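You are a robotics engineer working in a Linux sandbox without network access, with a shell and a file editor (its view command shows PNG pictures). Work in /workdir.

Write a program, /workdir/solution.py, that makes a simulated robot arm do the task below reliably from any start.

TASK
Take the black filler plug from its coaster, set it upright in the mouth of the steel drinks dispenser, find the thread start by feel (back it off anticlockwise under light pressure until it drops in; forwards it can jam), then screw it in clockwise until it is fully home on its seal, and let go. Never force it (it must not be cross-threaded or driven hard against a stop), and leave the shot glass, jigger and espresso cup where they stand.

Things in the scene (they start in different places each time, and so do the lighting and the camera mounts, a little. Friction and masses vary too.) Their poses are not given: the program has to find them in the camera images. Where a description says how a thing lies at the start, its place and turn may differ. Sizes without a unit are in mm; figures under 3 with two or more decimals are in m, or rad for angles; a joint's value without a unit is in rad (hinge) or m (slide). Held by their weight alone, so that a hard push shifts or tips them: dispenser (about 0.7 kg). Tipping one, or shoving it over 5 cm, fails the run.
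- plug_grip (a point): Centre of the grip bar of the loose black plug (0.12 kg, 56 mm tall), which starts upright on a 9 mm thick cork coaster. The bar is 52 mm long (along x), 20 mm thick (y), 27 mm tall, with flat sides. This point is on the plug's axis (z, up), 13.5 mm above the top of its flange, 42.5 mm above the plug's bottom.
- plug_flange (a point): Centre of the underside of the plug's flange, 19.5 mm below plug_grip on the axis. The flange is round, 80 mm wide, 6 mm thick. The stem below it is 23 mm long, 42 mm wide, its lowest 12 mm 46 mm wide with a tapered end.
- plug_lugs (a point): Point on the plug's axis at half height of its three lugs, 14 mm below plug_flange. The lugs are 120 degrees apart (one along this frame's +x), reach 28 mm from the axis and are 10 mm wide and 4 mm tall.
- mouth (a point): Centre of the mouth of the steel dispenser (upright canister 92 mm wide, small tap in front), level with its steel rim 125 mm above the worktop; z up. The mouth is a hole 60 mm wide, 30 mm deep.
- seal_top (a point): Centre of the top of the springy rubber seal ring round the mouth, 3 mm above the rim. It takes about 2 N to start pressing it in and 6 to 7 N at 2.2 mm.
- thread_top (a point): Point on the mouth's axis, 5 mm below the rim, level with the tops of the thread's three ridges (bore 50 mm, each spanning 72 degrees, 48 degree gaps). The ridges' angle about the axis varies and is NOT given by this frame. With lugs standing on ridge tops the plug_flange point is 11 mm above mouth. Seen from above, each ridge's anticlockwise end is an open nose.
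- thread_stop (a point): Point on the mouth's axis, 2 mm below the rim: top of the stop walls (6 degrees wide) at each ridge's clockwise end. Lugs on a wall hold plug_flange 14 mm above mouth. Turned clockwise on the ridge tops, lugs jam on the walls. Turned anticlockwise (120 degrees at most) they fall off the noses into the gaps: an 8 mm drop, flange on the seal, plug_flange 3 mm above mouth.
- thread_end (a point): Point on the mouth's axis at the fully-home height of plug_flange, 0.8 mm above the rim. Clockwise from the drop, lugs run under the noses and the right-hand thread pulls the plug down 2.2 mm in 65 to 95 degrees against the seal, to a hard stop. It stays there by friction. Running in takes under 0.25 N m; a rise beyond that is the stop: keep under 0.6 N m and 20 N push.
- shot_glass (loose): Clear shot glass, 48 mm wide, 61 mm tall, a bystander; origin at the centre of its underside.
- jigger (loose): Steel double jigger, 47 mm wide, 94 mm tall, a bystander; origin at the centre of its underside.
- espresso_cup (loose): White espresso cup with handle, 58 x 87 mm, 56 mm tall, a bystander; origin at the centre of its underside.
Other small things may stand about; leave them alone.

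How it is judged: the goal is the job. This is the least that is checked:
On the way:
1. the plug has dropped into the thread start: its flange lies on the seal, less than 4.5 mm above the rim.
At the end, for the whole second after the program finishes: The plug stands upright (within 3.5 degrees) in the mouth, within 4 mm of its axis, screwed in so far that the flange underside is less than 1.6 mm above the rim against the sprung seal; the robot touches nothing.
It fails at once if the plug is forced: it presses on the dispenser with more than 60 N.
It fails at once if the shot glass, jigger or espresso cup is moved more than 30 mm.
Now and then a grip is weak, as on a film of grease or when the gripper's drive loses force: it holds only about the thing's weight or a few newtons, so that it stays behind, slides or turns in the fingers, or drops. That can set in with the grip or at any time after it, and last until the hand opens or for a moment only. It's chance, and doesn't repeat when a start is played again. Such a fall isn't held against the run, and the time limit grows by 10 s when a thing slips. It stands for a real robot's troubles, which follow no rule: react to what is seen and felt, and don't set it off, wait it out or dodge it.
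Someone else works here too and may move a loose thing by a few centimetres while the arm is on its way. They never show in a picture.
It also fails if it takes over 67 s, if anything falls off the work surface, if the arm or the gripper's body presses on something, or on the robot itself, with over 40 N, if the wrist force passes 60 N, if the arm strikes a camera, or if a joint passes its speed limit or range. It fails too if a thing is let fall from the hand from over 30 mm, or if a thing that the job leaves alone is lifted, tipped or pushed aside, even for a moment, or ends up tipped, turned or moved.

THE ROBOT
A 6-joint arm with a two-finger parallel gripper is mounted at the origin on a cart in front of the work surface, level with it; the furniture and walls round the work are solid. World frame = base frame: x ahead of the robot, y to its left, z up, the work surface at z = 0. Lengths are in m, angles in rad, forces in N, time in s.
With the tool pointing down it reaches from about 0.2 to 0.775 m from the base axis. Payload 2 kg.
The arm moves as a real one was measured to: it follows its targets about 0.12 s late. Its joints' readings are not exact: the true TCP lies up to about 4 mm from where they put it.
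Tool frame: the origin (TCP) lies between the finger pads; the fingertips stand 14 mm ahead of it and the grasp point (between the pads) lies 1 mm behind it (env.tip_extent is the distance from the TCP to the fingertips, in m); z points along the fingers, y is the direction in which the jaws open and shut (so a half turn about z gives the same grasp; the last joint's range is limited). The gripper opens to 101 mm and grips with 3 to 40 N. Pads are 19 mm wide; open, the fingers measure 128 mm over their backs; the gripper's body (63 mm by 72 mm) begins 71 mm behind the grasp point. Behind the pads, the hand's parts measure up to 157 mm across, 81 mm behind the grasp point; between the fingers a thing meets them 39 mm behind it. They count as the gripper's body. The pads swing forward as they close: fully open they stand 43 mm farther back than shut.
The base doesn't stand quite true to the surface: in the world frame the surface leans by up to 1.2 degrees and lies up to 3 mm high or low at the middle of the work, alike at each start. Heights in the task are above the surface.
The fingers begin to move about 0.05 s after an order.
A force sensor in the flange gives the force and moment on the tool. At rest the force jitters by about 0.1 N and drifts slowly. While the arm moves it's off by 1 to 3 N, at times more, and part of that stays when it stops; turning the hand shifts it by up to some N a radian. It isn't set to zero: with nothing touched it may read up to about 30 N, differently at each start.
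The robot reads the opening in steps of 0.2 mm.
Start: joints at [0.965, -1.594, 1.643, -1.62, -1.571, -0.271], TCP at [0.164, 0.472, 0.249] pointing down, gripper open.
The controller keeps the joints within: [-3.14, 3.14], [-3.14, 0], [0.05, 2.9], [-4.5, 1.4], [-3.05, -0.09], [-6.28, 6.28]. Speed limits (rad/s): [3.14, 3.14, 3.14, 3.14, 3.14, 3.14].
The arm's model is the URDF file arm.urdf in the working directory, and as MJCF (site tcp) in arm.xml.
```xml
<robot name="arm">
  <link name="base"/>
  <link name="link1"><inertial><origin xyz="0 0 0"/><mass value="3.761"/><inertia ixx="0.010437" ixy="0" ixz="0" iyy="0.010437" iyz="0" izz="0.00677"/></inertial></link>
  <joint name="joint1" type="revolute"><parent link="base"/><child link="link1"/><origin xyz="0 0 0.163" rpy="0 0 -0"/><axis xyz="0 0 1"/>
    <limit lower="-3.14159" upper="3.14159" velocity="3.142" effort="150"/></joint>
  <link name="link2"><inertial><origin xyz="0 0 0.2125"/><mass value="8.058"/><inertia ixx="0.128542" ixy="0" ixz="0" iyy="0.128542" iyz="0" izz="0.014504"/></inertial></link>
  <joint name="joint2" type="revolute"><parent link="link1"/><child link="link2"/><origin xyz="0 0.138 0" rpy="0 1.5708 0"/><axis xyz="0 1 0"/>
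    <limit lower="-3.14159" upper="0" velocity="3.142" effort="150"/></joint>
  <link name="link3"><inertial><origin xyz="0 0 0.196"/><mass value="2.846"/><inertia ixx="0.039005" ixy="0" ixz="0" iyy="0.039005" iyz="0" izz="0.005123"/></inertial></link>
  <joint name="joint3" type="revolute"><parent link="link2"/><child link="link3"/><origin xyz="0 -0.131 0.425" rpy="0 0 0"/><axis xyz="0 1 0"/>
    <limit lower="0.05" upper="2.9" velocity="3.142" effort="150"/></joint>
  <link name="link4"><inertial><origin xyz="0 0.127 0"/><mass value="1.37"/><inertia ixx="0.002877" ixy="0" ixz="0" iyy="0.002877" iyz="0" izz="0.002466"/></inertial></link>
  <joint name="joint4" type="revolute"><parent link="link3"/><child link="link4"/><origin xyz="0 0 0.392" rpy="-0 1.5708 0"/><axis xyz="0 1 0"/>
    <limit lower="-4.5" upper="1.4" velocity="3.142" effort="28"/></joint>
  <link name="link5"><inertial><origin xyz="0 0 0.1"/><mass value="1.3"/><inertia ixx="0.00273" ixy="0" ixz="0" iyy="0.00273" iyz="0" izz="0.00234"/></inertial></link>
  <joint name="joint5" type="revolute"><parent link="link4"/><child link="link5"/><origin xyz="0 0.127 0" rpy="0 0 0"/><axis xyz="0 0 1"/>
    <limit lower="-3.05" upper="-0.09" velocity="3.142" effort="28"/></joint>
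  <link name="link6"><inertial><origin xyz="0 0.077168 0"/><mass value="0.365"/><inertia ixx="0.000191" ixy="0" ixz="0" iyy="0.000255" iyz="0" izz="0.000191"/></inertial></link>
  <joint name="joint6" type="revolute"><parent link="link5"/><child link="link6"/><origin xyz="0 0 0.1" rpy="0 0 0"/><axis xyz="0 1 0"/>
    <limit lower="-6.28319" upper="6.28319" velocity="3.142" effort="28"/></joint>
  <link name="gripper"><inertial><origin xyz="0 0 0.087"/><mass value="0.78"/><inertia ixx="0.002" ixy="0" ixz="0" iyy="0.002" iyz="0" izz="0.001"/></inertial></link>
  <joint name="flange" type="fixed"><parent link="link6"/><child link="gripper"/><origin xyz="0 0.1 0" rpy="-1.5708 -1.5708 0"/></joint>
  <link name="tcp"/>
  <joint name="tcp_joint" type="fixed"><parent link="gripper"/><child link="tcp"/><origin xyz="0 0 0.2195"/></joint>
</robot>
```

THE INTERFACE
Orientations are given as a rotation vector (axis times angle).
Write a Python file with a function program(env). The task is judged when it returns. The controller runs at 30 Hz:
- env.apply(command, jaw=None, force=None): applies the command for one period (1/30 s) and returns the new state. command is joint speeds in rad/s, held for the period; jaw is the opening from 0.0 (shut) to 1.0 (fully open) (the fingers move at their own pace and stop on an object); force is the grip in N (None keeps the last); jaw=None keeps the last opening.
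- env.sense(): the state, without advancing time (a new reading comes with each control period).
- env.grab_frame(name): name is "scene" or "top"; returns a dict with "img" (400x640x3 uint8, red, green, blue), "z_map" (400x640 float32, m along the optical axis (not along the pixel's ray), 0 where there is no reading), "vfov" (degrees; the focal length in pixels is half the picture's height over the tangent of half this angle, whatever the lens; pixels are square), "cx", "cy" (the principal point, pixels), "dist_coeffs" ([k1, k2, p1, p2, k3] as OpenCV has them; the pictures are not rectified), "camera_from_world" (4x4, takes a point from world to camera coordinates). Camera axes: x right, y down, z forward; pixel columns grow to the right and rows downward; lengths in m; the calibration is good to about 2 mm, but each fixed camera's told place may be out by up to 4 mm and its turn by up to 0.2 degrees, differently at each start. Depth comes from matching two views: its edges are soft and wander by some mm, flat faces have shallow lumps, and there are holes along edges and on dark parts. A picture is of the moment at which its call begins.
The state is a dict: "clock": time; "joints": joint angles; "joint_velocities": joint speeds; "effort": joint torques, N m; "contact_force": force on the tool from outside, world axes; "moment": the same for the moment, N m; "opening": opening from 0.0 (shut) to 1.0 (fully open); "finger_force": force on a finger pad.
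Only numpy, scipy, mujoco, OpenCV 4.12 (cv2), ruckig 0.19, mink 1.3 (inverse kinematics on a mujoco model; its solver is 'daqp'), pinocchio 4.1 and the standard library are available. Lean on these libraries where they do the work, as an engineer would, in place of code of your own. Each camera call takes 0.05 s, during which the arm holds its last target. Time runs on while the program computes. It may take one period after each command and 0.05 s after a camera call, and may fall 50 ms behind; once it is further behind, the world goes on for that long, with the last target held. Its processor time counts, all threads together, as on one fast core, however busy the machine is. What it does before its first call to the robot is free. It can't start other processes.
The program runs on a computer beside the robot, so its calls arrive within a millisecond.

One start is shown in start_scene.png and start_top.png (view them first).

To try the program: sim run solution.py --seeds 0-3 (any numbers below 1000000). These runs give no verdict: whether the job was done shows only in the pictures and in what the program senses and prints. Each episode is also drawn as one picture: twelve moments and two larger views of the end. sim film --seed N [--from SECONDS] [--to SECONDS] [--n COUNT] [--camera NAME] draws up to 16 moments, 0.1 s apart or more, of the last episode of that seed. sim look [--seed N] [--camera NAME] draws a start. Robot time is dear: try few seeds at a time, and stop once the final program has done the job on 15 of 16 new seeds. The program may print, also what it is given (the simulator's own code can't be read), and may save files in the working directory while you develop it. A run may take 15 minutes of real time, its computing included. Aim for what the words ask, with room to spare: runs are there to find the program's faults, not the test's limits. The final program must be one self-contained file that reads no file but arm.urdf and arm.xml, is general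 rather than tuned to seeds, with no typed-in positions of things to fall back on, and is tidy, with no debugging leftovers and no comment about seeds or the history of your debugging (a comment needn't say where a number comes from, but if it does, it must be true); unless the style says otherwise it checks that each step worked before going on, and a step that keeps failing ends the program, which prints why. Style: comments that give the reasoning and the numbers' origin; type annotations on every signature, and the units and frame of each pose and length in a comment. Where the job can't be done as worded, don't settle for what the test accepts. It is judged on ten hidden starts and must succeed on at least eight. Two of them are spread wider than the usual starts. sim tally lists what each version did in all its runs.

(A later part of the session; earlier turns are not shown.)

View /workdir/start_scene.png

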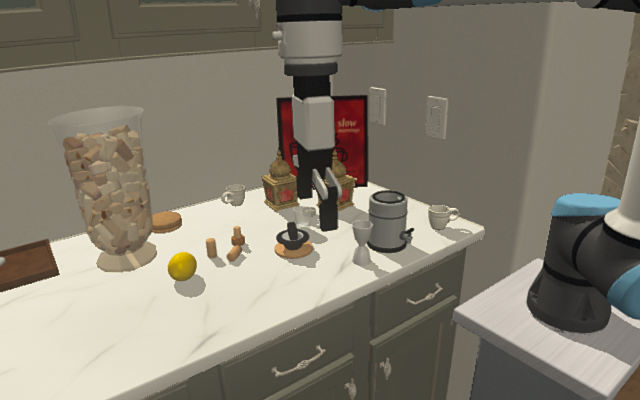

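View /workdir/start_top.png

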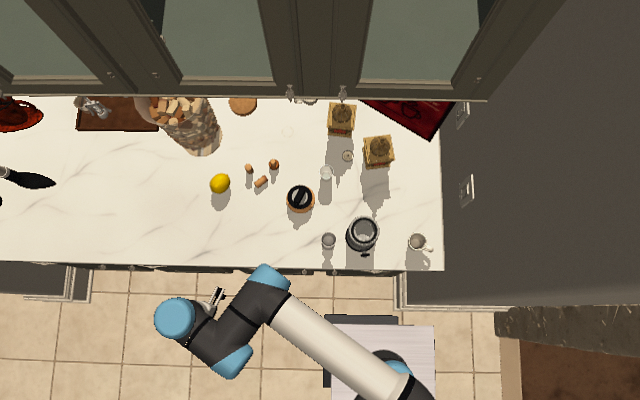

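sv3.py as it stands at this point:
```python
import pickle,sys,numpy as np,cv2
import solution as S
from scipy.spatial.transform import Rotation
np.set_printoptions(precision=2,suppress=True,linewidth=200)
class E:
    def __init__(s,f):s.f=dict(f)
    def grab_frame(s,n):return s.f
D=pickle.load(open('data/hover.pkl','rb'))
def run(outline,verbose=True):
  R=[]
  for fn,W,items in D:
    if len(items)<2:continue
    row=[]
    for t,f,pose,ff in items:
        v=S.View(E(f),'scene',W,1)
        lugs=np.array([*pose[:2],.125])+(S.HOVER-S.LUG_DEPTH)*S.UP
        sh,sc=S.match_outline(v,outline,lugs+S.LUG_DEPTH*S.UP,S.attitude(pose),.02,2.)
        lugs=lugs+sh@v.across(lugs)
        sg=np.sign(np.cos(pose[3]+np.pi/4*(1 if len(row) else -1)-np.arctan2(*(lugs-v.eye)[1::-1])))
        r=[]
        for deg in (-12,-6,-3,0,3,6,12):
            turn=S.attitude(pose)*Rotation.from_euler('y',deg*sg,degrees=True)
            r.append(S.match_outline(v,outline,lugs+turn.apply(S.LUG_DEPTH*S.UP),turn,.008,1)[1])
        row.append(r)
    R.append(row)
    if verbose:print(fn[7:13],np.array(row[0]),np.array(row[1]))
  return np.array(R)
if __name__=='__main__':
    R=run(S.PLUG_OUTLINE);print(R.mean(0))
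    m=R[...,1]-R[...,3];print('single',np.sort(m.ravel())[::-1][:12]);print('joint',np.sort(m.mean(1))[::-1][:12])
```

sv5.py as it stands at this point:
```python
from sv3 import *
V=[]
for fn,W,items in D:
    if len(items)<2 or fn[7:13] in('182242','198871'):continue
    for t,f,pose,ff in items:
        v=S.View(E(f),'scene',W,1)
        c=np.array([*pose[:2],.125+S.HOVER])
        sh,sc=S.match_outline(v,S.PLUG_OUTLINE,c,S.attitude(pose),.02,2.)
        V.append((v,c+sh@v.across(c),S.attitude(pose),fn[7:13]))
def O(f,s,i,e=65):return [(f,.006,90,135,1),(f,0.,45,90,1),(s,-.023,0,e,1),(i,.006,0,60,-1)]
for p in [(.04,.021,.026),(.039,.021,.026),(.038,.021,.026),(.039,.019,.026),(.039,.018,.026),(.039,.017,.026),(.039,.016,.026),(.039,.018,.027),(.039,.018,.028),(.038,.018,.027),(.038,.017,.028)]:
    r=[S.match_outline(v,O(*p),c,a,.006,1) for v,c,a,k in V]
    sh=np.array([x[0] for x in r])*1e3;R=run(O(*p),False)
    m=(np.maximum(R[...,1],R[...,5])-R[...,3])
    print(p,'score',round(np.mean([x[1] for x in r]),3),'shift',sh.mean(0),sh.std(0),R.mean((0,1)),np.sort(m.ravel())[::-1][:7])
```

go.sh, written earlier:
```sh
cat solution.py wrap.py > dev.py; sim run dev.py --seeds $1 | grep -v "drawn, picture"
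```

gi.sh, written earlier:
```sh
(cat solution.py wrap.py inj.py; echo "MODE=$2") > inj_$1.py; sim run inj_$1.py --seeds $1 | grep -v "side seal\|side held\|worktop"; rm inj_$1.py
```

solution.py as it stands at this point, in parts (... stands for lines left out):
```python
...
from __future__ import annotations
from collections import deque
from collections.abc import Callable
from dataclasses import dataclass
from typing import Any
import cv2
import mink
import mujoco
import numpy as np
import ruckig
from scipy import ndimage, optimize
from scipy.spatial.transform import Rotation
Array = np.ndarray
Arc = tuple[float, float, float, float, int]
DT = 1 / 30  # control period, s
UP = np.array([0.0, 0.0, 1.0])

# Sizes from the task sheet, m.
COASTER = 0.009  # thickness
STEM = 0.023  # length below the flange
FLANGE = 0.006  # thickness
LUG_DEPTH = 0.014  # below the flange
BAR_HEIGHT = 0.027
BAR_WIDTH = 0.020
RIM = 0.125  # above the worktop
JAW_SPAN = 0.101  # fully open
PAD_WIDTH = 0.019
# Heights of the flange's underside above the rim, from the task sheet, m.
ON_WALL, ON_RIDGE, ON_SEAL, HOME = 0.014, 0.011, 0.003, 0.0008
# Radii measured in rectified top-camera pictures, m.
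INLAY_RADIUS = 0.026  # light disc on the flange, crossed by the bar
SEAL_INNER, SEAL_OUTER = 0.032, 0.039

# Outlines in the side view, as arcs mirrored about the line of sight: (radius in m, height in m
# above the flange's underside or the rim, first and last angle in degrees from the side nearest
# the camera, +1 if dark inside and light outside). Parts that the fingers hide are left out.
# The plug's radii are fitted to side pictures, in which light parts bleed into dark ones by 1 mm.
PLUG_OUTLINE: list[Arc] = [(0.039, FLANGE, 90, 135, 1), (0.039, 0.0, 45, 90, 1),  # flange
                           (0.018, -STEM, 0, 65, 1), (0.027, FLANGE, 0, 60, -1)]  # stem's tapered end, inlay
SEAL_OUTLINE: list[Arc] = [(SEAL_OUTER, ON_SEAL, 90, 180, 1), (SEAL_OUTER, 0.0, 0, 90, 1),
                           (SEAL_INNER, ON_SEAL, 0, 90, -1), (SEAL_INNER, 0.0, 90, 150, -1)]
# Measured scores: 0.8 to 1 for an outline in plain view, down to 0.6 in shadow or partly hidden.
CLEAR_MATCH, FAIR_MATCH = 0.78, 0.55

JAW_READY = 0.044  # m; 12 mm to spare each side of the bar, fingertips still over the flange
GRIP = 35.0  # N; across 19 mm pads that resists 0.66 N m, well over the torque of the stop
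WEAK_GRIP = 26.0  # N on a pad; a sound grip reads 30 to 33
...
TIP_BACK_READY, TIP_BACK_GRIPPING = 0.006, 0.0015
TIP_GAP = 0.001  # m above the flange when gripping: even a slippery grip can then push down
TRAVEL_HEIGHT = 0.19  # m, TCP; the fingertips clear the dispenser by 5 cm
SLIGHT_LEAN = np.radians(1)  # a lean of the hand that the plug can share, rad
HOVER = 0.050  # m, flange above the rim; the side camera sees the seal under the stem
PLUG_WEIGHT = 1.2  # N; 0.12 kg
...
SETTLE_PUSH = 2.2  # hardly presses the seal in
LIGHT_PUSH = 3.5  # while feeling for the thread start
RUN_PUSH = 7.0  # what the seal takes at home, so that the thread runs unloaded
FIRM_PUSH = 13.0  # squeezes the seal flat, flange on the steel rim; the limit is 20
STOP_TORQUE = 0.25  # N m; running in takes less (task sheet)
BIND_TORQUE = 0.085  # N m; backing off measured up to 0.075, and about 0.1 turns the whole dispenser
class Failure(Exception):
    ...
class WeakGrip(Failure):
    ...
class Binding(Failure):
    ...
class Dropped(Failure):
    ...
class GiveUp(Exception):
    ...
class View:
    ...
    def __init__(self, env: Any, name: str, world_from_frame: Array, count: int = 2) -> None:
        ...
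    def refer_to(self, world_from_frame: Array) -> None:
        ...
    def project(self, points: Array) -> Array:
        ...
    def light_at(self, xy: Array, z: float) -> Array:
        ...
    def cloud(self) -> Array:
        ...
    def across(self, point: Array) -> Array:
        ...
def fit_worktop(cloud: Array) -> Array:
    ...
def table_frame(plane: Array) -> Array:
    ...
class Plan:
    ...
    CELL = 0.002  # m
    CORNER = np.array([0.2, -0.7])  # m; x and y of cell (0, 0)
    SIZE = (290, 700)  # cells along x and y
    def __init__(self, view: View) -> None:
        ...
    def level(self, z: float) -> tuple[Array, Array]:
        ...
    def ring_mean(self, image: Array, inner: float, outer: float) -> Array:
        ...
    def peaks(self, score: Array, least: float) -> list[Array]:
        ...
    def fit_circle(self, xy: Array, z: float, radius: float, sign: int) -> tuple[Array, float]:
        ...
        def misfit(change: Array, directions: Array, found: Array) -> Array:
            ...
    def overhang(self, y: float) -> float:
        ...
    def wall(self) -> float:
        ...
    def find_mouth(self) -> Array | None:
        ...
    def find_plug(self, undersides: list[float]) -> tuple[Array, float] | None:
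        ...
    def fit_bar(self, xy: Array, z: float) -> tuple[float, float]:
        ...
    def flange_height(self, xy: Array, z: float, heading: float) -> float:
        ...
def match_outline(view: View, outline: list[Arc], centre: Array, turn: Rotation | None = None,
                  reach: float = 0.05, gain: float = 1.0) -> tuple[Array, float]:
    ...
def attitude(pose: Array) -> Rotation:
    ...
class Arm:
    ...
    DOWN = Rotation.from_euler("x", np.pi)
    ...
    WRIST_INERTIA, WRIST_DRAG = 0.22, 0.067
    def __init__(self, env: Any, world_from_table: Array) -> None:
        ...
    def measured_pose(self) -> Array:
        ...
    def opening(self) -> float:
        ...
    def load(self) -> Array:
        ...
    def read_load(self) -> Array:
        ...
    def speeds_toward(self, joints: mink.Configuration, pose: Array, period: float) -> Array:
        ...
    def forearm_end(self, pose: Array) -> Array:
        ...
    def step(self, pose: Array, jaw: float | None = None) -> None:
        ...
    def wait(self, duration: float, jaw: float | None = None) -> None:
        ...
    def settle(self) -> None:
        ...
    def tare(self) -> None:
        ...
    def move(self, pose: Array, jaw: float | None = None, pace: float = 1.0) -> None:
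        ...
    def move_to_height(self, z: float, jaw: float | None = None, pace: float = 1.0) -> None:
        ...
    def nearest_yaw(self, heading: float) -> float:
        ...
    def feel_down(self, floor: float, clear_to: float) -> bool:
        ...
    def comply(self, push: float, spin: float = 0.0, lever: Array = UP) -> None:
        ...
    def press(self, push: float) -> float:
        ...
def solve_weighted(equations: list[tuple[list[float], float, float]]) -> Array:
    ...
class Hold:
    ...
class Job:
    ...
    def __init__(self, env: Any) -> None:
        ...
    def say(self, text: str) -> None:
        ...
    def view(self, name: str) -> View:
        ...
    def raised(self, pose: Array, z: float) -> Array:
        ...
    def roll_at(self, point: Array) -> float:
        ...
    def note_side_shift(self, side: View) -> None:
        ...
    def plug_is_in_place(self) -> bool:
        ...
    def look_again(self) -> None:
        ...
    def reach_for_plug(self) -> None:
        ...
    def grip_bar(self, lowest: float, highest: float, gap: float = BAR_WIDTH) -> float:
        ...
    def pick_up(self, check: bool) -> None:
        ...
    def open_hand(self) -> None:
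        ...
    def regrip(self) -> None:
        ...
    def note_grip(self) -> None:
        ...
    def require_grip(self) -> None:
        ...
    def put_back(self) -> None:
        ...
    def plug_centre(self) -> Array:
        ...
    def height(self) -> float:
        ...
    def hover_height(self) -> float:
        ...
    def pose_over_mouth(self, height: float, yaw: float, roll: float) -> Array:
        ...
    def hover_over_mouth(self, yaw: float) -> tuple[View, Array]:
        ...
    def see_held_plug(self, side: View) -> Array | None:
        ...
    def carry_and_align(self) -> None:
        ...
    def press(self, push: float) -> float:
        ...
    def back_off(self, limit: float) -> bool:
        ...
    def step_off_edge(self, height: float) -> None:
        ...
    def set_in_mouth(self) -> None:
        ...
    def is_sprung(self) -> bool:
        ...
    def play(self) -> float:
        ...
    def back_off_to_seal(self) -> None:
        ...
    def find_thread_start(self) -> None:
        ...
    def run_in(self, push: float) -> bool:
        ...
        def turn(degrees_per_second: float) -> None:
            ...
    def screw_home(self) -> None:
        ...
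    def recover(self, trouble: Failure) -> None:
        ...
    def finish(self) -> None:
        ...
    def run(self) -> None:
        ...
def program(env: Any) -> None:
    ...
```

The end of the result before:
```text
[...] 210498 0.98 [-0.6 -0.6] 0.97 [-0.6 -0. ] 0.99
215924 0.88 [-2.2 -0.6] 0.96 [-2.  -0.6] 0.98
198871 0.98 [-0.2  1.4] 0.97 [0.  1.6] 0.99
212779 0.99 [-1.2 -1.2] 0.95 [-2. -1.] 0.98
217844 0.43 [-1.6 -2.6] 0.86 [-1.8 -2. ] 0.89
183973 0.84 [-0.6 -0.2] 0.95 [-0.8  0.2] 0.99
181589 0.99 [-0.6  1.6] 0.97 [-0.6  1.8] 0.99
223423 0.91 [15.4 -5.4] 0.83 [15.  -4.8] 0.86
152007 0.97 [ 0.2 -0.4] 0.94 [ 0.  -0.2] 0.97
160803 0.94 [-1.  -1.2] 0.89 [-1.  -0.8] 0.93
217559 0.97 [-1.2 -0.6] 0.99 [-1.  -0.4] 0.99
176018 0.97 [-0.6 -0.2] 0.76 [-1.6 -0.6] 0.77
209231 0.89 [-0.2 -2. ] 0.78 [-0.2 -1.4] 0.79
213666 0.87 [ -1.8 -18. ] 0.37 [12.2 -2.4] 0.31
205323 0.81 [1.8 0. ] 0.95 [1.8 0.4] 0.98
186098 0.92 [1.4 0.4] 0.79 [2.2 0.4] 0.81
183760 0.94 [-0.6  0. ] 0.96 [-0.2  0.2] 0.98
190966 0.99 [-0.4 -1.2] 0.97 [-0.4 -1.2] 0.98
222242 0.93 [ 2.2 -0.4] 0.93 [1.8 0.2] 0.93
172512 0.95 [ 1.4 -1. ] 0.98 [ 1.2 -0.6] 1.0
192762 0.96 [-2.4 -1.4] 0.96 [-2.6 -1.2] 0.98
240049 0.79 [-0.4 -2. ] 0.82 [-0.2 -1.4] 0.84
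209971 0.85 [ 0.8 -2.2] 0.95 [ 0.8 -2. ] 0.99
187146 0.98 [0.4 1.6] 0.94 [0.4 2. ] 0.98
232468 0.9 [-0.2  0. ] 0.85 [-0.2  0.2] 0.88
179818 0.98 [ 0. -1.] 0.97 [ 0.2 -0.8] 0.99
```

```bash
cd /workdir && cat > sv7.py <<'EOF'
from sv3 import *
pairs=[]
for k in '176018 186098 187146 193119 205323 210498 212779 233456'.split():
    d=pickle.load(open('data/r_%s.pkl'%k,'rb'));W=d['W'];L=d['log'];T=np.array([l['clock'] for l in L]);it=[]
    for t,n,f in d['frames']:
        l=L[min(np.searchsorted(T,t),len(L)-1)-1]
        if n=='scene' and 0.045<l['h']<0.055:it.append((S.View(E(f),'scene',W,1),l['p']))
    pairs.append(it[-3:-1])
def O(f,s,i,e=65):return [(f,.006,90,135,1),(f,0.,45,90,1),(s,-.023,0,e,1),(i,.006,0,60,-1)]
for p in [(.04,.021,.026),(.04,.019,.026),(.04,.018,.027),(.039,.019,.026),(.039,.018,.027),(.039,.019,.027),(.038,.018,.027)]:
  for g in (1,.5):
    dd=np.array([np.diff([S.match_outline(v,O(*p),np.array([*x[:2],x[2]-.0185]),S.attitude(x),.015,g)[0] for v,x in pr],axis=0)[0] for pr in pairs])*1e3
    print(p,g,dd[:,0],'rms',np.sqrt((dd**2).mean(0)))
EOF
python3 sv7.py
```

```text
(0.04, 0.021, 0.026) 1 [-0.6  0.2  0.2  0.2  0.2  0.  -0.2  0. ] rms [0.26 0.51]
(0.04, 0.021, 0.026) 0.5 [-0.6  0.  -0.2  0.   0.2 -0.4  0.2  0. ] rms [0.28 0.39]
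(0.04, 0.019, 0.026) 1 [-0.8  0.   0.2 -0.2  0.  -0.4  0.2  0. ] rms [0.34 0.39]
(0.04, 0.019, 0.026) 0.5 [-0.8  0.2  0.2 -0.2  0.2 -0.6  0.  -0.4] rms [0.41 0.26]
(0.04, 0.018, 0.027) 1 [-1.   0.   0.2 -0.4 -0.2 -0.2  0.  -0.2] rms [0.41 0.3 ]
(0.04, 0.018, 0.027) 0.5 [-0.6  0.   0.  -0.2  0.2 -0.6  0.2 -0.4] rms [0.35 0.28]
(0.039, 0.019, 0.026) 1 [-1.2  0.2  0.2  0.  -0.6 -0.4 -0.6  0.2] rms [0.55 0.52]
(0.039, 0.019, 0.026) 0.5 [-0.8  0.2  0.  -0.2 -0.6 -0.2  0.2 -0.4] rms [0.41 0.33]
(0.039, 0.018, 0.027) 1 [-1.2 -0.2  0.6 -0.6 -0.6 -0.2 -0.8  0. ] rms [0.64 0.47]
(0.039, 0.018, 0.027) 0.5 [-1.   0.   0.  -0.2 -0.6 -0.2  0.  -0.4] rms [0.45 0.34]
(0.039, 0.019, 0.027) 1 [-1.   0.2  0.6 -0.4 -0.6 -0.2 -0.6  0. ] rms [0.54 0.49]
(0.039, 0.019, 0.027) 0.5 [-0.8  0.   0.   0.  -0.4  0.   0.  -0.4] rms [0.35 0.35]
(0.038, 0.018, 0.027) 1 [-1.  -0.2  0.6 -0.4 -0.4 -0.6 -1.4  0. ] rms [0.71 0.51]
(0.038, 0.018, 0.027) 0.5 [-0.8  0.   0.2 -0.2 -0.6  0.  -0.6 -0.2] rms [0.43 0.34]
```

```bash
cd /workdir && python3 - <<'EOF'
s=open('solution.py').read()
def r(a,b):
    global s
    assert s.count(a)==1,a
    s=s.replace(a,b)
r('''LUG_DEPTH = 0.014''','''FLANGE_RADIUS = 0.040
LUG_DEPTH = 0.014''')
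r('''# The plug's radii are fitted to side pictures, in which light parts bleed into dark ones by 1 mm.
PLUG_OUTLINE: list[Arc] = [(0.039, FLANGE, 90, 135, 1), (0.039, 0.0, 45, 90, 1),  # flange
                           (0.018, -STEM, 0, 65, 1), (0.027, FLANGE, 0, 60, -1)]  # stem's tapered end, inlay
''','''# The radii of the stem's tapered end and of the inlay are fitted to side pictures.
PLUG_OUTLINE: list[Arc] = [(FLANGE_RADIUS, FLANGE, 90, 135, 1), (FLANGE_RADIUS, 0.0, 45, 90, 1),
                           (0.018, -STEM, 0, 65, 1), (0.027, FLANGE, 0, 60, -1)]
''')
open('solution.py','w').write(s)
EOF
sed -i 's/^for p in .*/for p in [(.04,.018,.027),(.04,.019,.027),(.04,.018,.026)]:/' sv5.py; python3 sv5.py; python3 sv6.py | sed '/^rest/,$d'
cat >> inj.py <<'EOF'
if 1:
    _o3=program
    def program(env):
        if MODE[0]=='nose':
            f=Job.find_thread_start;st=[]
            def g(self):
                if not st:
                    st.append(1);a=self.arm
                    for _ in range(20):a.comply(3.5)
                    while a.load[2]>2.4:a.comply(3.5,.2,self.hold.lever)
                    y=a.pose[3]-np.radians(MODE[1])
                    while a.pose[3]>y:
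                        a.step(a.pose-[0,0,0,.005,0,0])
                    a.move(a.pose+[MODE[2],0,0,0,0,0]);print('INJECT release at nose',self.height())
                    self.regrip();a.watch=self.require_grip;print('  h',self.height())
                f(self)
            Job.find_thread_start=g;return _o2(env)
        if MODE[0]=='nospring':
            f=Job.is_sprung;st=[]
            def g(self):
                st.append(1);return f(self) and len(st)>1
            Job.is_sprung=g;return _o2(env)
        _o3(env)
EOF
sh gi.sh 209 "('nospring',)"; sh gi.sh 200 "('nose',2,0.0015)"
```

```text
(0.04, 0.018, 0.027) score 0.868 shift [-0.02 -0.05] [0.42 0.25] [0.71 0.77 0.82 0.85 0.82 0.71 0.49] [0.14 0.1  0.09 0.05 0.04 0.02 0.02]
(0.04, 0.019, 0.027) score 0.861 shift [ 0.02 -0.19] [0.5  0.26] [0.71 0.77 0.82 0.85 0.81 0.69 0.48] [0.12 0.1  0.07 0.07 0.06 0.04 0.04]
(0.04, 0.018, 0.026) score 0.859 shift [-0.03  0.14] [0.46 0.27] [0.71 0.77 0.82 0.85 0.8  0.68 0.48] [0.12 0.09 0.06 0.05 0.05 0.05 0.03]
182242 [(array([-5.8, -4.4]), False), (array([ 0.8, -1.4]), False), (array([-2.6,  0.4]), False), (array([-0.4,  0.6]), False)]
183973 [(array([7.4, 2.8]), True), (array([4.8, 0.8]), False), (array([6.8, 3.2]), True), (array([2.6, 3.2]), True)]
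192762 [(array([2. , 2.8]), False), (array([-4.6,  2.8]), False), (array([3.6, 5. ]), True), (array([-5.8,  5.2]), True)]
198871 [(array([2. , 7.2]), False), (array([-9.6,  7.4]), False), (array([1.6, 7.6]), False), (array([-9.8,  7.6]), False)]
210964 [(array([6.2, 5. ]), True), (array([4.6, 5. ]), True), (array([5.8, 5.2]), True), (array([3.4, 5.2]), True)]
211731 [(array([-7.2, -5.2]), False), (array([ 3.2, -5.4]), False), (array([-5., -3.]), True), (array([-1. , -3.2]), True)]
212779 [(array([5.6, 6. ]), True), (array([-6.4,  6.2]), True), (array([5.8, 6.4]), True), (array([-7.6,  6.4]), True)]
240049 [(array([-5.8,  0.2]), True), (array([-2.4,  0.2]), True), (array([-6. ,  0.6]), True), (array([-1.2,  0.4]), True)]
seed 209: ran (36.71 s, 0.49 s of it while the program computed)
  peaks (forces smoothed over 0.04 s; joint_speed as a share of its limit): {'wrist_N': 11.23, 'joint_speed': 0.78}
  printed:
      7.7 s  gripped the plug
      7.8 s  the grip has gone weak
     12.5 s  took a fresh grip
     16.5 s  lined up with the mouth
     22.0 s  landed 2.9 mm above the rim
     23.6 s  the plug binds when backed off: letting it settle
     28.1 s  took a fresh grip
     29.3 s  on the seal, 1.8 mm above the rim
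     32.9 s  turned 79 degrees to a stop
     34.2 s  the flange springs back 0.73 mm from the rim
     35.4 s  done: the plug is home
    log 183305
seed 209 drawn, picture: /workdir/pics/film_146_209.png
1 run
seed 200: ran (30.92 s, 0.57 s of it while the program computed)
  peaks (forces smoothed over 0.04 s; joint_speed as a share of its limit): {'wrist_N': 11.3, 'joint_speed': 0.82}
  printed:
      7.8 s  gripped the plug
     11.9 s  lined up with the mouth
     16.6 s  landed 10.0 mm above the rim
    INJECT release at nose 0.009889449263714045
     22.9 s  took a fresh grip
      h 0.0009596146242668024
     24.2 s  on the seal, 0.8 mm above the rim
     27.0 s  turned 65 degrees to a stop
     28.4 s  the flange springs back 0.85 mm from the rim
     29.6 s  done: the plug is home
    log 169166
seed 200 drawn, picture: /workdir/pics/film_147_200.png
1 run
```

```bash
cd /workdir && python3 - <<'EOF'
import pickle,numpy as np
L=pickle.load(open('data/r_183305.pkl','rb'))['log']
print([(round(l['clock'],1),round(np.degrees(l['p'][3])),round(l['load'][5],3)) for l in L if 22.8<l['clock']<24.5][::2])
EOF
grep -n "DEV\|seed" solution.py; awk 'length>120{print FILENAME": "FNR}' solution.py; md5sum solution.py; sim run solution.py --seeds 210-217 | grep -v "drawn, pic"
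```

```text
[(22.8, -81, np.float64(-0.006)), (22.9, -81, np.float64(0.018)), (22.9, -81, np.float64(0.004)), (23.0, -80, np.float64(0.006)), (23.1, -80, np.float64(-0.031)), (23.1, -79, np.float64(-0.036)), (23.2, -78, np.float64(-0.046)), (23.3, -77, np.float64(-0.037)), (23.3, -75, np.float64(-0.041)), (23.4, -73, np.float64(-0.036)), (23.5, -72, np.float64(-0.102)), (23.5, -70, np.float64(-0.099)), (23.6, -68, np.float64(-0.123)), (23.7, -67, np.float64(-0.106)), (23.7, -66, np.float64(-0.097)), (23.8, -65, np.float64(-0.098)), (23.9, -65, np.float64(-0.109)), (23.9, -66, np.float64(-0.004)), (24.0, -67, np.float64(0.044)), (24.1, -68, np.float64(0.036)), (24.1, -70, np.float64(0.058)), (24.2, -72, np.float64(0.044)), (24.3, -73, np.float64(0.046)), (24.3, -75, np.float64(0.039)), (24.4, -77, np.float64(0.049)), (24.5, -78, np.float64(0.035))]
1b36b83675d8e00553bc55532a53ec44  solution.py
seed 210: ran (30.6 s, 0.62 s of it while the program computed)
  peaks (forces smoothed over 0.04 s; joint_speed as a share of its limit): {'wrist_N': 12.31, 'joint_speed': 0.65}; upsets: ['dispenser was moved 23 mm at 1.4 s']
  printed:
      2.7 s  the plug is hidden or has been moved: looking again
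     11.4 s  gripped the plug
     15.3 s  lined up with the mouth
     19.6 s  landed 11.4 mm above the rim
     23.5 s  on the seal, 2.9 mm above the rim
     26.9 s  turned 76 degrees to a stop
     28.1 s  the flange springs back 0.66 mm from the rim
     29.3 s  done: the plug is home
seed 211: ran (34.68 s, 0.53 s of it while the program computed)
  peaks (forces smoothed over 0.04 s; joint_speed as a share of its limit): {'wrist_N': 10.94, 'joint_speed': 0.63}; upsets: ['dispenser was moved 22 mm at 9.0 s']
  printed:
      7.3 s  gripped the plug
      9.6 s  the dispenser has been moved by 21 mm
     12.2 s  lined up with the mouth
     16.3 s  landed 14.7 mm above the rim
     21.2 s  landed 12.2 mm above the rim
     27.2 s  on the seal, 1.3 mm above the rim
     30.8 s  turned 79 degrees to a stop
     32.2 s  the flange springs back 0.87 mm from the rim
     33.4 s  done: the plug is home
seed 212: ran (25.01 s, 0.53 s of it while the program computed)
  peaks (forces smoothed over 0.04 s; joint_speed as a share of its limit): {'wrist_N': 11.49, 'joint_speed': 0.82}
  printed:
      7.5 s  gripped the plug
     11.7 s  lined up with the mouth
     17.2 s  landed 2.7 mm above the rim
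     18.1 s  on the seal, 2.7 mm above the rim
     21.2 s  turned 71 degrees to a stop
     22.5 s  the flange springs back 0.83 mm from the rim
     23.7 s  done: the plug is home
seed 213: ran (28.57 s, 0.53 s of it while the program computed)
  peaks (forces smoothed over 0.04 s; joint_speed as a share of its limit): {'wrist_N': 10.84, 'joint_speed': 0.82}
  printed:
      7.4 s  gripped the plug
     11.5 s  lined up with the mouth
     15.9 s  landed 11.5 mm above the rim
     21.2 s  on the seal, 2.9 mm above the rim
     24.8 s  turned 77 degrees to a stop
     26.1 s  the flange springs back 0.77 mm from the rim
     27.3 s  done: the plug is home
seed 214: ran (52.08 s, 0.63 s of it while the program computed)
  peaks (forces smoothed over 0.04 s; joint_speed as a share of its limit): {'wrist_N': 13.13, 'joint_speed': 0.63}; upsets: ['dispenser was moved 24 mm at 13.6 s']
  printed:
      2.3 s  the plug is hidden or has been moved: looking again
     11.6 s  gripped the plug
     14.4 s  the dispenser has been moved by 22 mm
     17.0 s  lined up with the mouth
     21.1 s  landed 14.2 mm above the rim
     27.1 s  straddling the bar, to turn it with the hand leaning
     37.5 s  on the seal, 0.8 mm above the rim
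     41.3 s  turned 81 degrees to a stop
     42.9 s  the flange springs back 1.25 mm from the rim
     48.1 s  turned 88 degrees to a stop
     49.6 s  the flange springs back 0.99 mm from the rim
     50.8 s  done: the plug is home
seed 215: ran (27.92 s, 0.57 s of it while the program computed)
  peaks (forces smoothed over 0.04 s; joint_speed as a share of its limit): {'wrist_N': 11.94, 'joint_speed': 0.63}; upsets: ['dispenser was moved 25 mm at 9.2 s']
  printed:
      7.7 s  gripped the plug
     10.1 s  the dispenser has been moved by 25 mm
     12.7 s  lined up with the mouth
     17.3 s  landed 10.3 mm above the rim
     20.8 s  on the seal, 1.6 mm above the rim
     24.2 s  turned 75 degrees to a stop
     25.5 s  the flange springs back 0.81 mm from the rim
     26.6 s  done: the plug is home
seed 216: ran (31.62 s, 0.54 s of it while the program computed)
  peaks (forces smoothed over 0.04 s; joint_speed as a share of its limit): {'wrist_N': 11.93, 'joint_speed': 0.63}; upsets: ['dispenser was moved 17 mm at 2.3 s']
  printed:
      7.8 s  gripped the plug
     10.1 s  the dispenser has been moved by 16 mm
     12.7 s  lined up with the mouth
     16.4 s  landed 15.7 mm above the rim
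     21.6 s  landed 10.7 mm above the rim
     24.5 s  on the seal, 2.2 mm above the rim
     27.9 s  turned 75 degrees to a stop
     29.2 s  the flange springs back 0.87 mm from the rim
     30.3 s  done: the plug is home
seed 217: ran (26.15 s, 0.53 s of it while the program computed)
  peaks (forces smoothed over 0.04 s; joint_speed as a share of its limit): {'wrist_N': 11.13, 'joint_speed': 0.77}
  printed:
      7.2 s  gripped the plug
     11.2 s  lined up with the mouth
     15.6 s  landed 11.0 mm above the rim
     18.8 s  on the seal, 2.4 mm above the rim
     22.3 s  turned 77 degrees to a stop
     23.7 s  the flange springs back 0.87 mm from the rim
     24.9 s  done: the plug is home
8 run
```

```bash
cd /workdir && sim run solution.py --seeds 218-225; ls pics | grep _214
```

```text
seed 218: ran (28.06 s, 0.44 s of it while the program computed)
  peaks (forces smoothed over 0.04 s; joint_speed as a share of its limit): {'wrist_N': 11.46, 'joint_speed': 0.63}; upsets: ['dispenser was moved 30 mm at 9.7 s']
  printed:
      8.2 s  gripped the plug
     10.5 s  the dispenser has been moved by 30 mm
     13.2 s  lined up with the mouth
     18.9 s  landed 1.8 mm above the rim
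     19.8 s  on the seal, 1.8 mm above the rim
     24.3 s  turned 92 degrees to a stop
     25.6 s  the flange springs back 0.77 mm from the rim
     26.8 s  done: the plug is home
seed 219: ran (28.38 s, 0.6 s of it while the program computed)
  peaks (forces smoothed over 0.04 s; joint_speed as a share of its limit): {'wrist_N': 11.52, 'joint_speed': 0.63}; upsets: ['dispenser was moved 19 mm at 1.4 s']
  printed:
      7.3 s  gripped the plug
      9.7 s  the dispenser has been moved by 18 mm
     12.3 s  lined up with the mouth
     16.7 s  landed 11.3 mm above the rim
     20.9 s  on the seal, 2.7 mm above the rim
     24.4 s  turned 76 degrees to a stop
     25.9 s  the flange springs back 0.75 mm from the rim
     27.1 s  done: the plug is home
seed 220: ran (26.64 s, 0.53 s of it while the program computed)
  peaks (forces smoothed over 0.04 s; joint_speed as a share of its limit): {'wrist_N': 11.54, 'joint_speed': 0.63}
  printed:
      8.0 s  gripped the plug
     11.9 s  lined up with the mouth
     17.5 s  landed 2.7 mm above the rim
     18.4 s  on the seal, 2.7 mm above the rim
     22.9 s  turned 93 degrees to a stop
     24.2 s  the flange springs back 0.72 mm from the rim
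     25.3 s  done: the plug is home
seed 221: ran (32.07 s, 0.53 s of it while the program computed)
  peaks (forces smoothed over 0.04 s; joint_speed as a share of its limit): {'wrist_N': 11.5, 'joint_speed': 0.74}; upsets: ['dispenser was moved 17 mm at 1.9 s']
  printed:
      2.4 s  the plug is hidden or has been moved: looking again
     12.7 s  gripped the plug
     16.8 s  lined up with the mouth
     21.2 s  landed 10.7 mm above the rim
     24.5 s  on the seal, 2.2 mm above the rim
     28.1 s  turned 78 degrees to a stop
     29.6 s  the flange springs back 0.92 mm from the rim
     30.8 s  done: the plug is home
seed 222: ran (34.68 s, 0.63 s of it while the program computed)
  peaks (forces smoothed over 0.04 s; joint_speed as a share of its limit): {'wrist_N': 11.1, 'joint_speed': 0.82}; upsets: ['dispenser was moved 31 mm at 14.5 s']
  printed:
      2.6 s  the plug is hidden or has been moved: looking again
     12.9 s  gripped the plug
     15.1 s  the dispenser has been moved by 32 mm
     17.8 s  lined up with the mouth
     22.1 s  landed 11.5 mm above the rim
     27.4 s  on the seal, 2.7 mm above the rim
     30.9 s  turned 77 degrees to a stop
     32.2 s  the flange springs back 0.79 mm from the rim
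     33.4 s  done: the plug is home
seed 223: stopped at 16.93 s: the arm or the gripper's body pressed on something with over 40 N (arm wrist2 on wall_cabinet_c17) (16.93 s, 0.64 s of it while the program computed)
  peaks (forces smoothed over 0.04 s; joint_speed as a share of its limit): {'wrist_N': 10.6, 'joint_speed': 0.74}; upsets: ['dispenser was moved 23 mm at 2.4 s']
  printed:
      2.7 s  the plug is hidden or has been moved: looking again
     12.0 s  gripped the plug
     16.2 s  lined up with the mouth
seed 224: ran (33.91 s, 0.62 s of it while the program computed)
  peaks (forces smoothed over 0.04 s; joint_speed as a share of its limit): {'wrist_N': 11.81, 'joint_speed': 0.63}
  printed:
      2.6 s  the plug is hidden or has been moved: looking again
     12.1 s  gripped the plug
     15.8 s  lined up with the mouth
     20.1 s  landed 13.6 mm above the rim
     26.6 s  on the seal, 2.0 mm above the rim
     30.2 s  turned 78 degrees to a stop
     31.4 s  the flange springs back 0.69 mm from the rim
     32.6 s  done: the plug is home
seed 225: ran (31.53 s, 0.62 s of it while the program computed)
  peaks (forces smoothed over 0.04 s; joint_speed as a share of its limit): {'wrist_N': 12.1, 'joint_speed': 0.76}; upsets: ['dispenser was moved 20 mm at 2.1 s']
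  printed:
      2.4 s  the plug is hidden or has been moved: looking again
     12.1 s  gripped the plug
     16.1 s  lined up with the mouth
     20.5 s  landed 10.8 mm above the rim
     24.1 s  on the seal, 2.3 mm above the rim
     27.6 s  turned 77 degrees to a stop
     29.1 s  the flange springs back 0.93 mm from the rim
     30.2 s  done: the plug is home
seed 218 drawn, picture: /workdir/pics/film_163_218.png
seed 219 drawn, picture: /workdir/pics/film_163_219.png
seed 220 drawn, picture: /workdir/pics/film_163_220.png
seed 221 drawn, picture: /workdir/pics/film_163_221.png
seed 222 drawn, picture: /workdir/pics/film_163_222.png
seed 223 drawn, picture: /workdir/pics/film_163_223.png
seed 224 drawn, picture: /workdir/pics/film_163_224.png
seed 225 drawn, picture: /workdir/pics/film_163_225.png
8 run
film_155_214.png
```

View /workdir/pics/film_163_223.png

View /workdir/pics/film_155_214.png

```bash
cd /workdir && sim tally | tail -12
```

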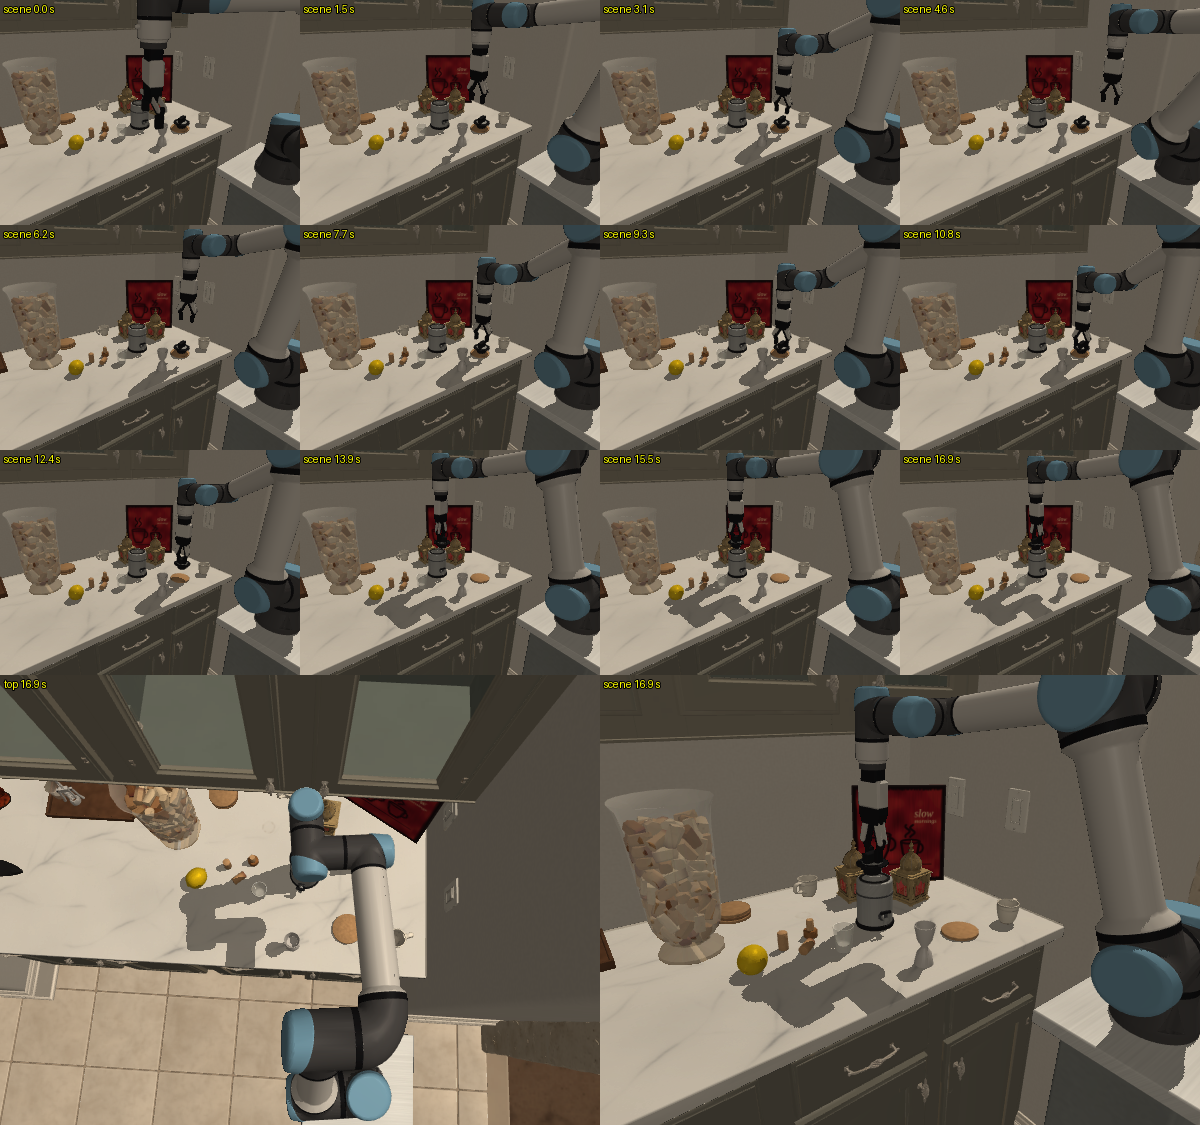

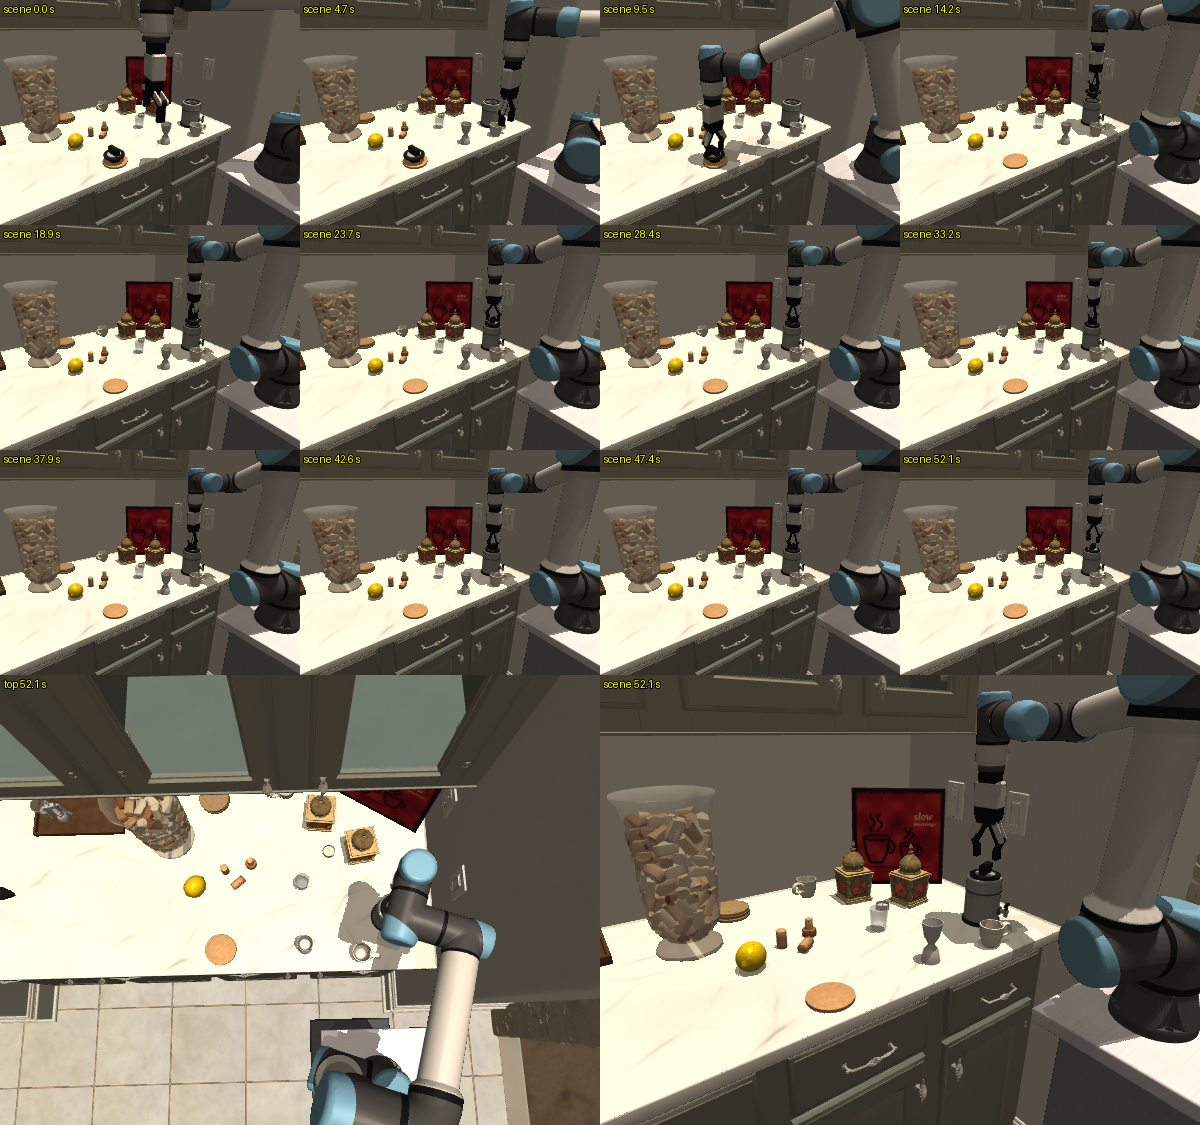

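```text
version 25, inj_45.py: 1 runs, on seeds 45; peak wrist force 12 N, highest fall 12 mm, largest shift of a thing to be left alone 0 mm
version 26, look.py: 1 runs, on seeds 41; peak wrist force 0 N, highest fall 0 mm, largest shift of a thing to be left alone 0 mm
version 27, inj_48.py: 1 runs, on seeds 48; peak wrist force 10 N, highest fall 838 mm, largest shift of a thing to be left alone 0 mm
version 28, inj_42.py: 1 runs, on seeds 42; peak wrist force 7 N, highest fall 30 mm, largest shift of a thing to be left alone 14 mm
version 29, inj_49.py: 1 runs, on seeds 49; peak wrist force 10 N, highest fall 122 mm, largest shift of a thing to be left alone 13 mm
version 30, inj_41.py: 1 runs, on seeds 41; peak wrist force 9 N, highest fall 49 mm, largest shift of a thing to be left alone 0 mm
version 31, dev.py: 1 runs, on seeds 41; peak wrist force 11 N, highest fall 0 mm, largest shift of a thing to be left alone 0 mm
version 32, solution.py: 10 runs, on seeds 200-209; peak wrist force 13 N, highest fall 1 mm, largest shift of a thing to be left alone 0 mm
version 33, dev.py: 2 runs, on seeds 204,207; peak wrist force 11 N, highest fall 0 mm, largest shift of a thing to be left alone 0 mm
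version 34, inj_209.py: 1 runs, on seeds 209; peak wrist force 11 N, highest fall 0 mm, largest shift of a thing to be left alone 0 mm
version 35, inj_200.py: 1 runs, on seeds 200; peak wrist force 11 N, highest fall 1 mm, largest shift of a thing to be left alone 0 mm
version 36, solution.py as it stands: 16 runs, on seeds 210-225; peak wrist force 13 N, highest fall 0 mm, largest shift of a thing to be left alone 0 mm
```

```bash
cd /workdir && mkdir -p scratch && mv armlib.py dev.py e1.py e1b.py gi.sh go.sh grab.py inj.py lib.py look.py look.txt o.png o2.png p[123].py plot.py *.bak sv*.py t[1-7].py v.py v[2-5].py vv.py wrap.py data scratch/ && rm -rf __pycache__; ls; md5sum solution.py; grep -n "open(\|from_xml_path\|^import\|^from" solution.py
```

```text
arm.urdf
arm.xml
cp.py
pics
scratch
solution.py
start_scene.png
start_top.png
1b36b83675d8e00553bc55532a53ec44  solution.py
13:from __future__ import annotations
15:from collections import deque
16:from collections.abc import Callable
17:from dataclasses import dataclass
18:from typing import Any
20:import cv2
21:import mink
22:import mujoco
23:import numpy as np
24:import ruckig
25:from scipy import ndimage, optimize
26:from scipy.spatial.transform import Rotation
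356:        self.model = mujoco.MjModel.from_xml_path("arm.xml")
```

```bash
cd /workdir && mv cp.py scratch/ && ls
```

```text
arm.urdf
arm.xml
pics
scratch
solution.py
start_scene.png
start_top.png
```

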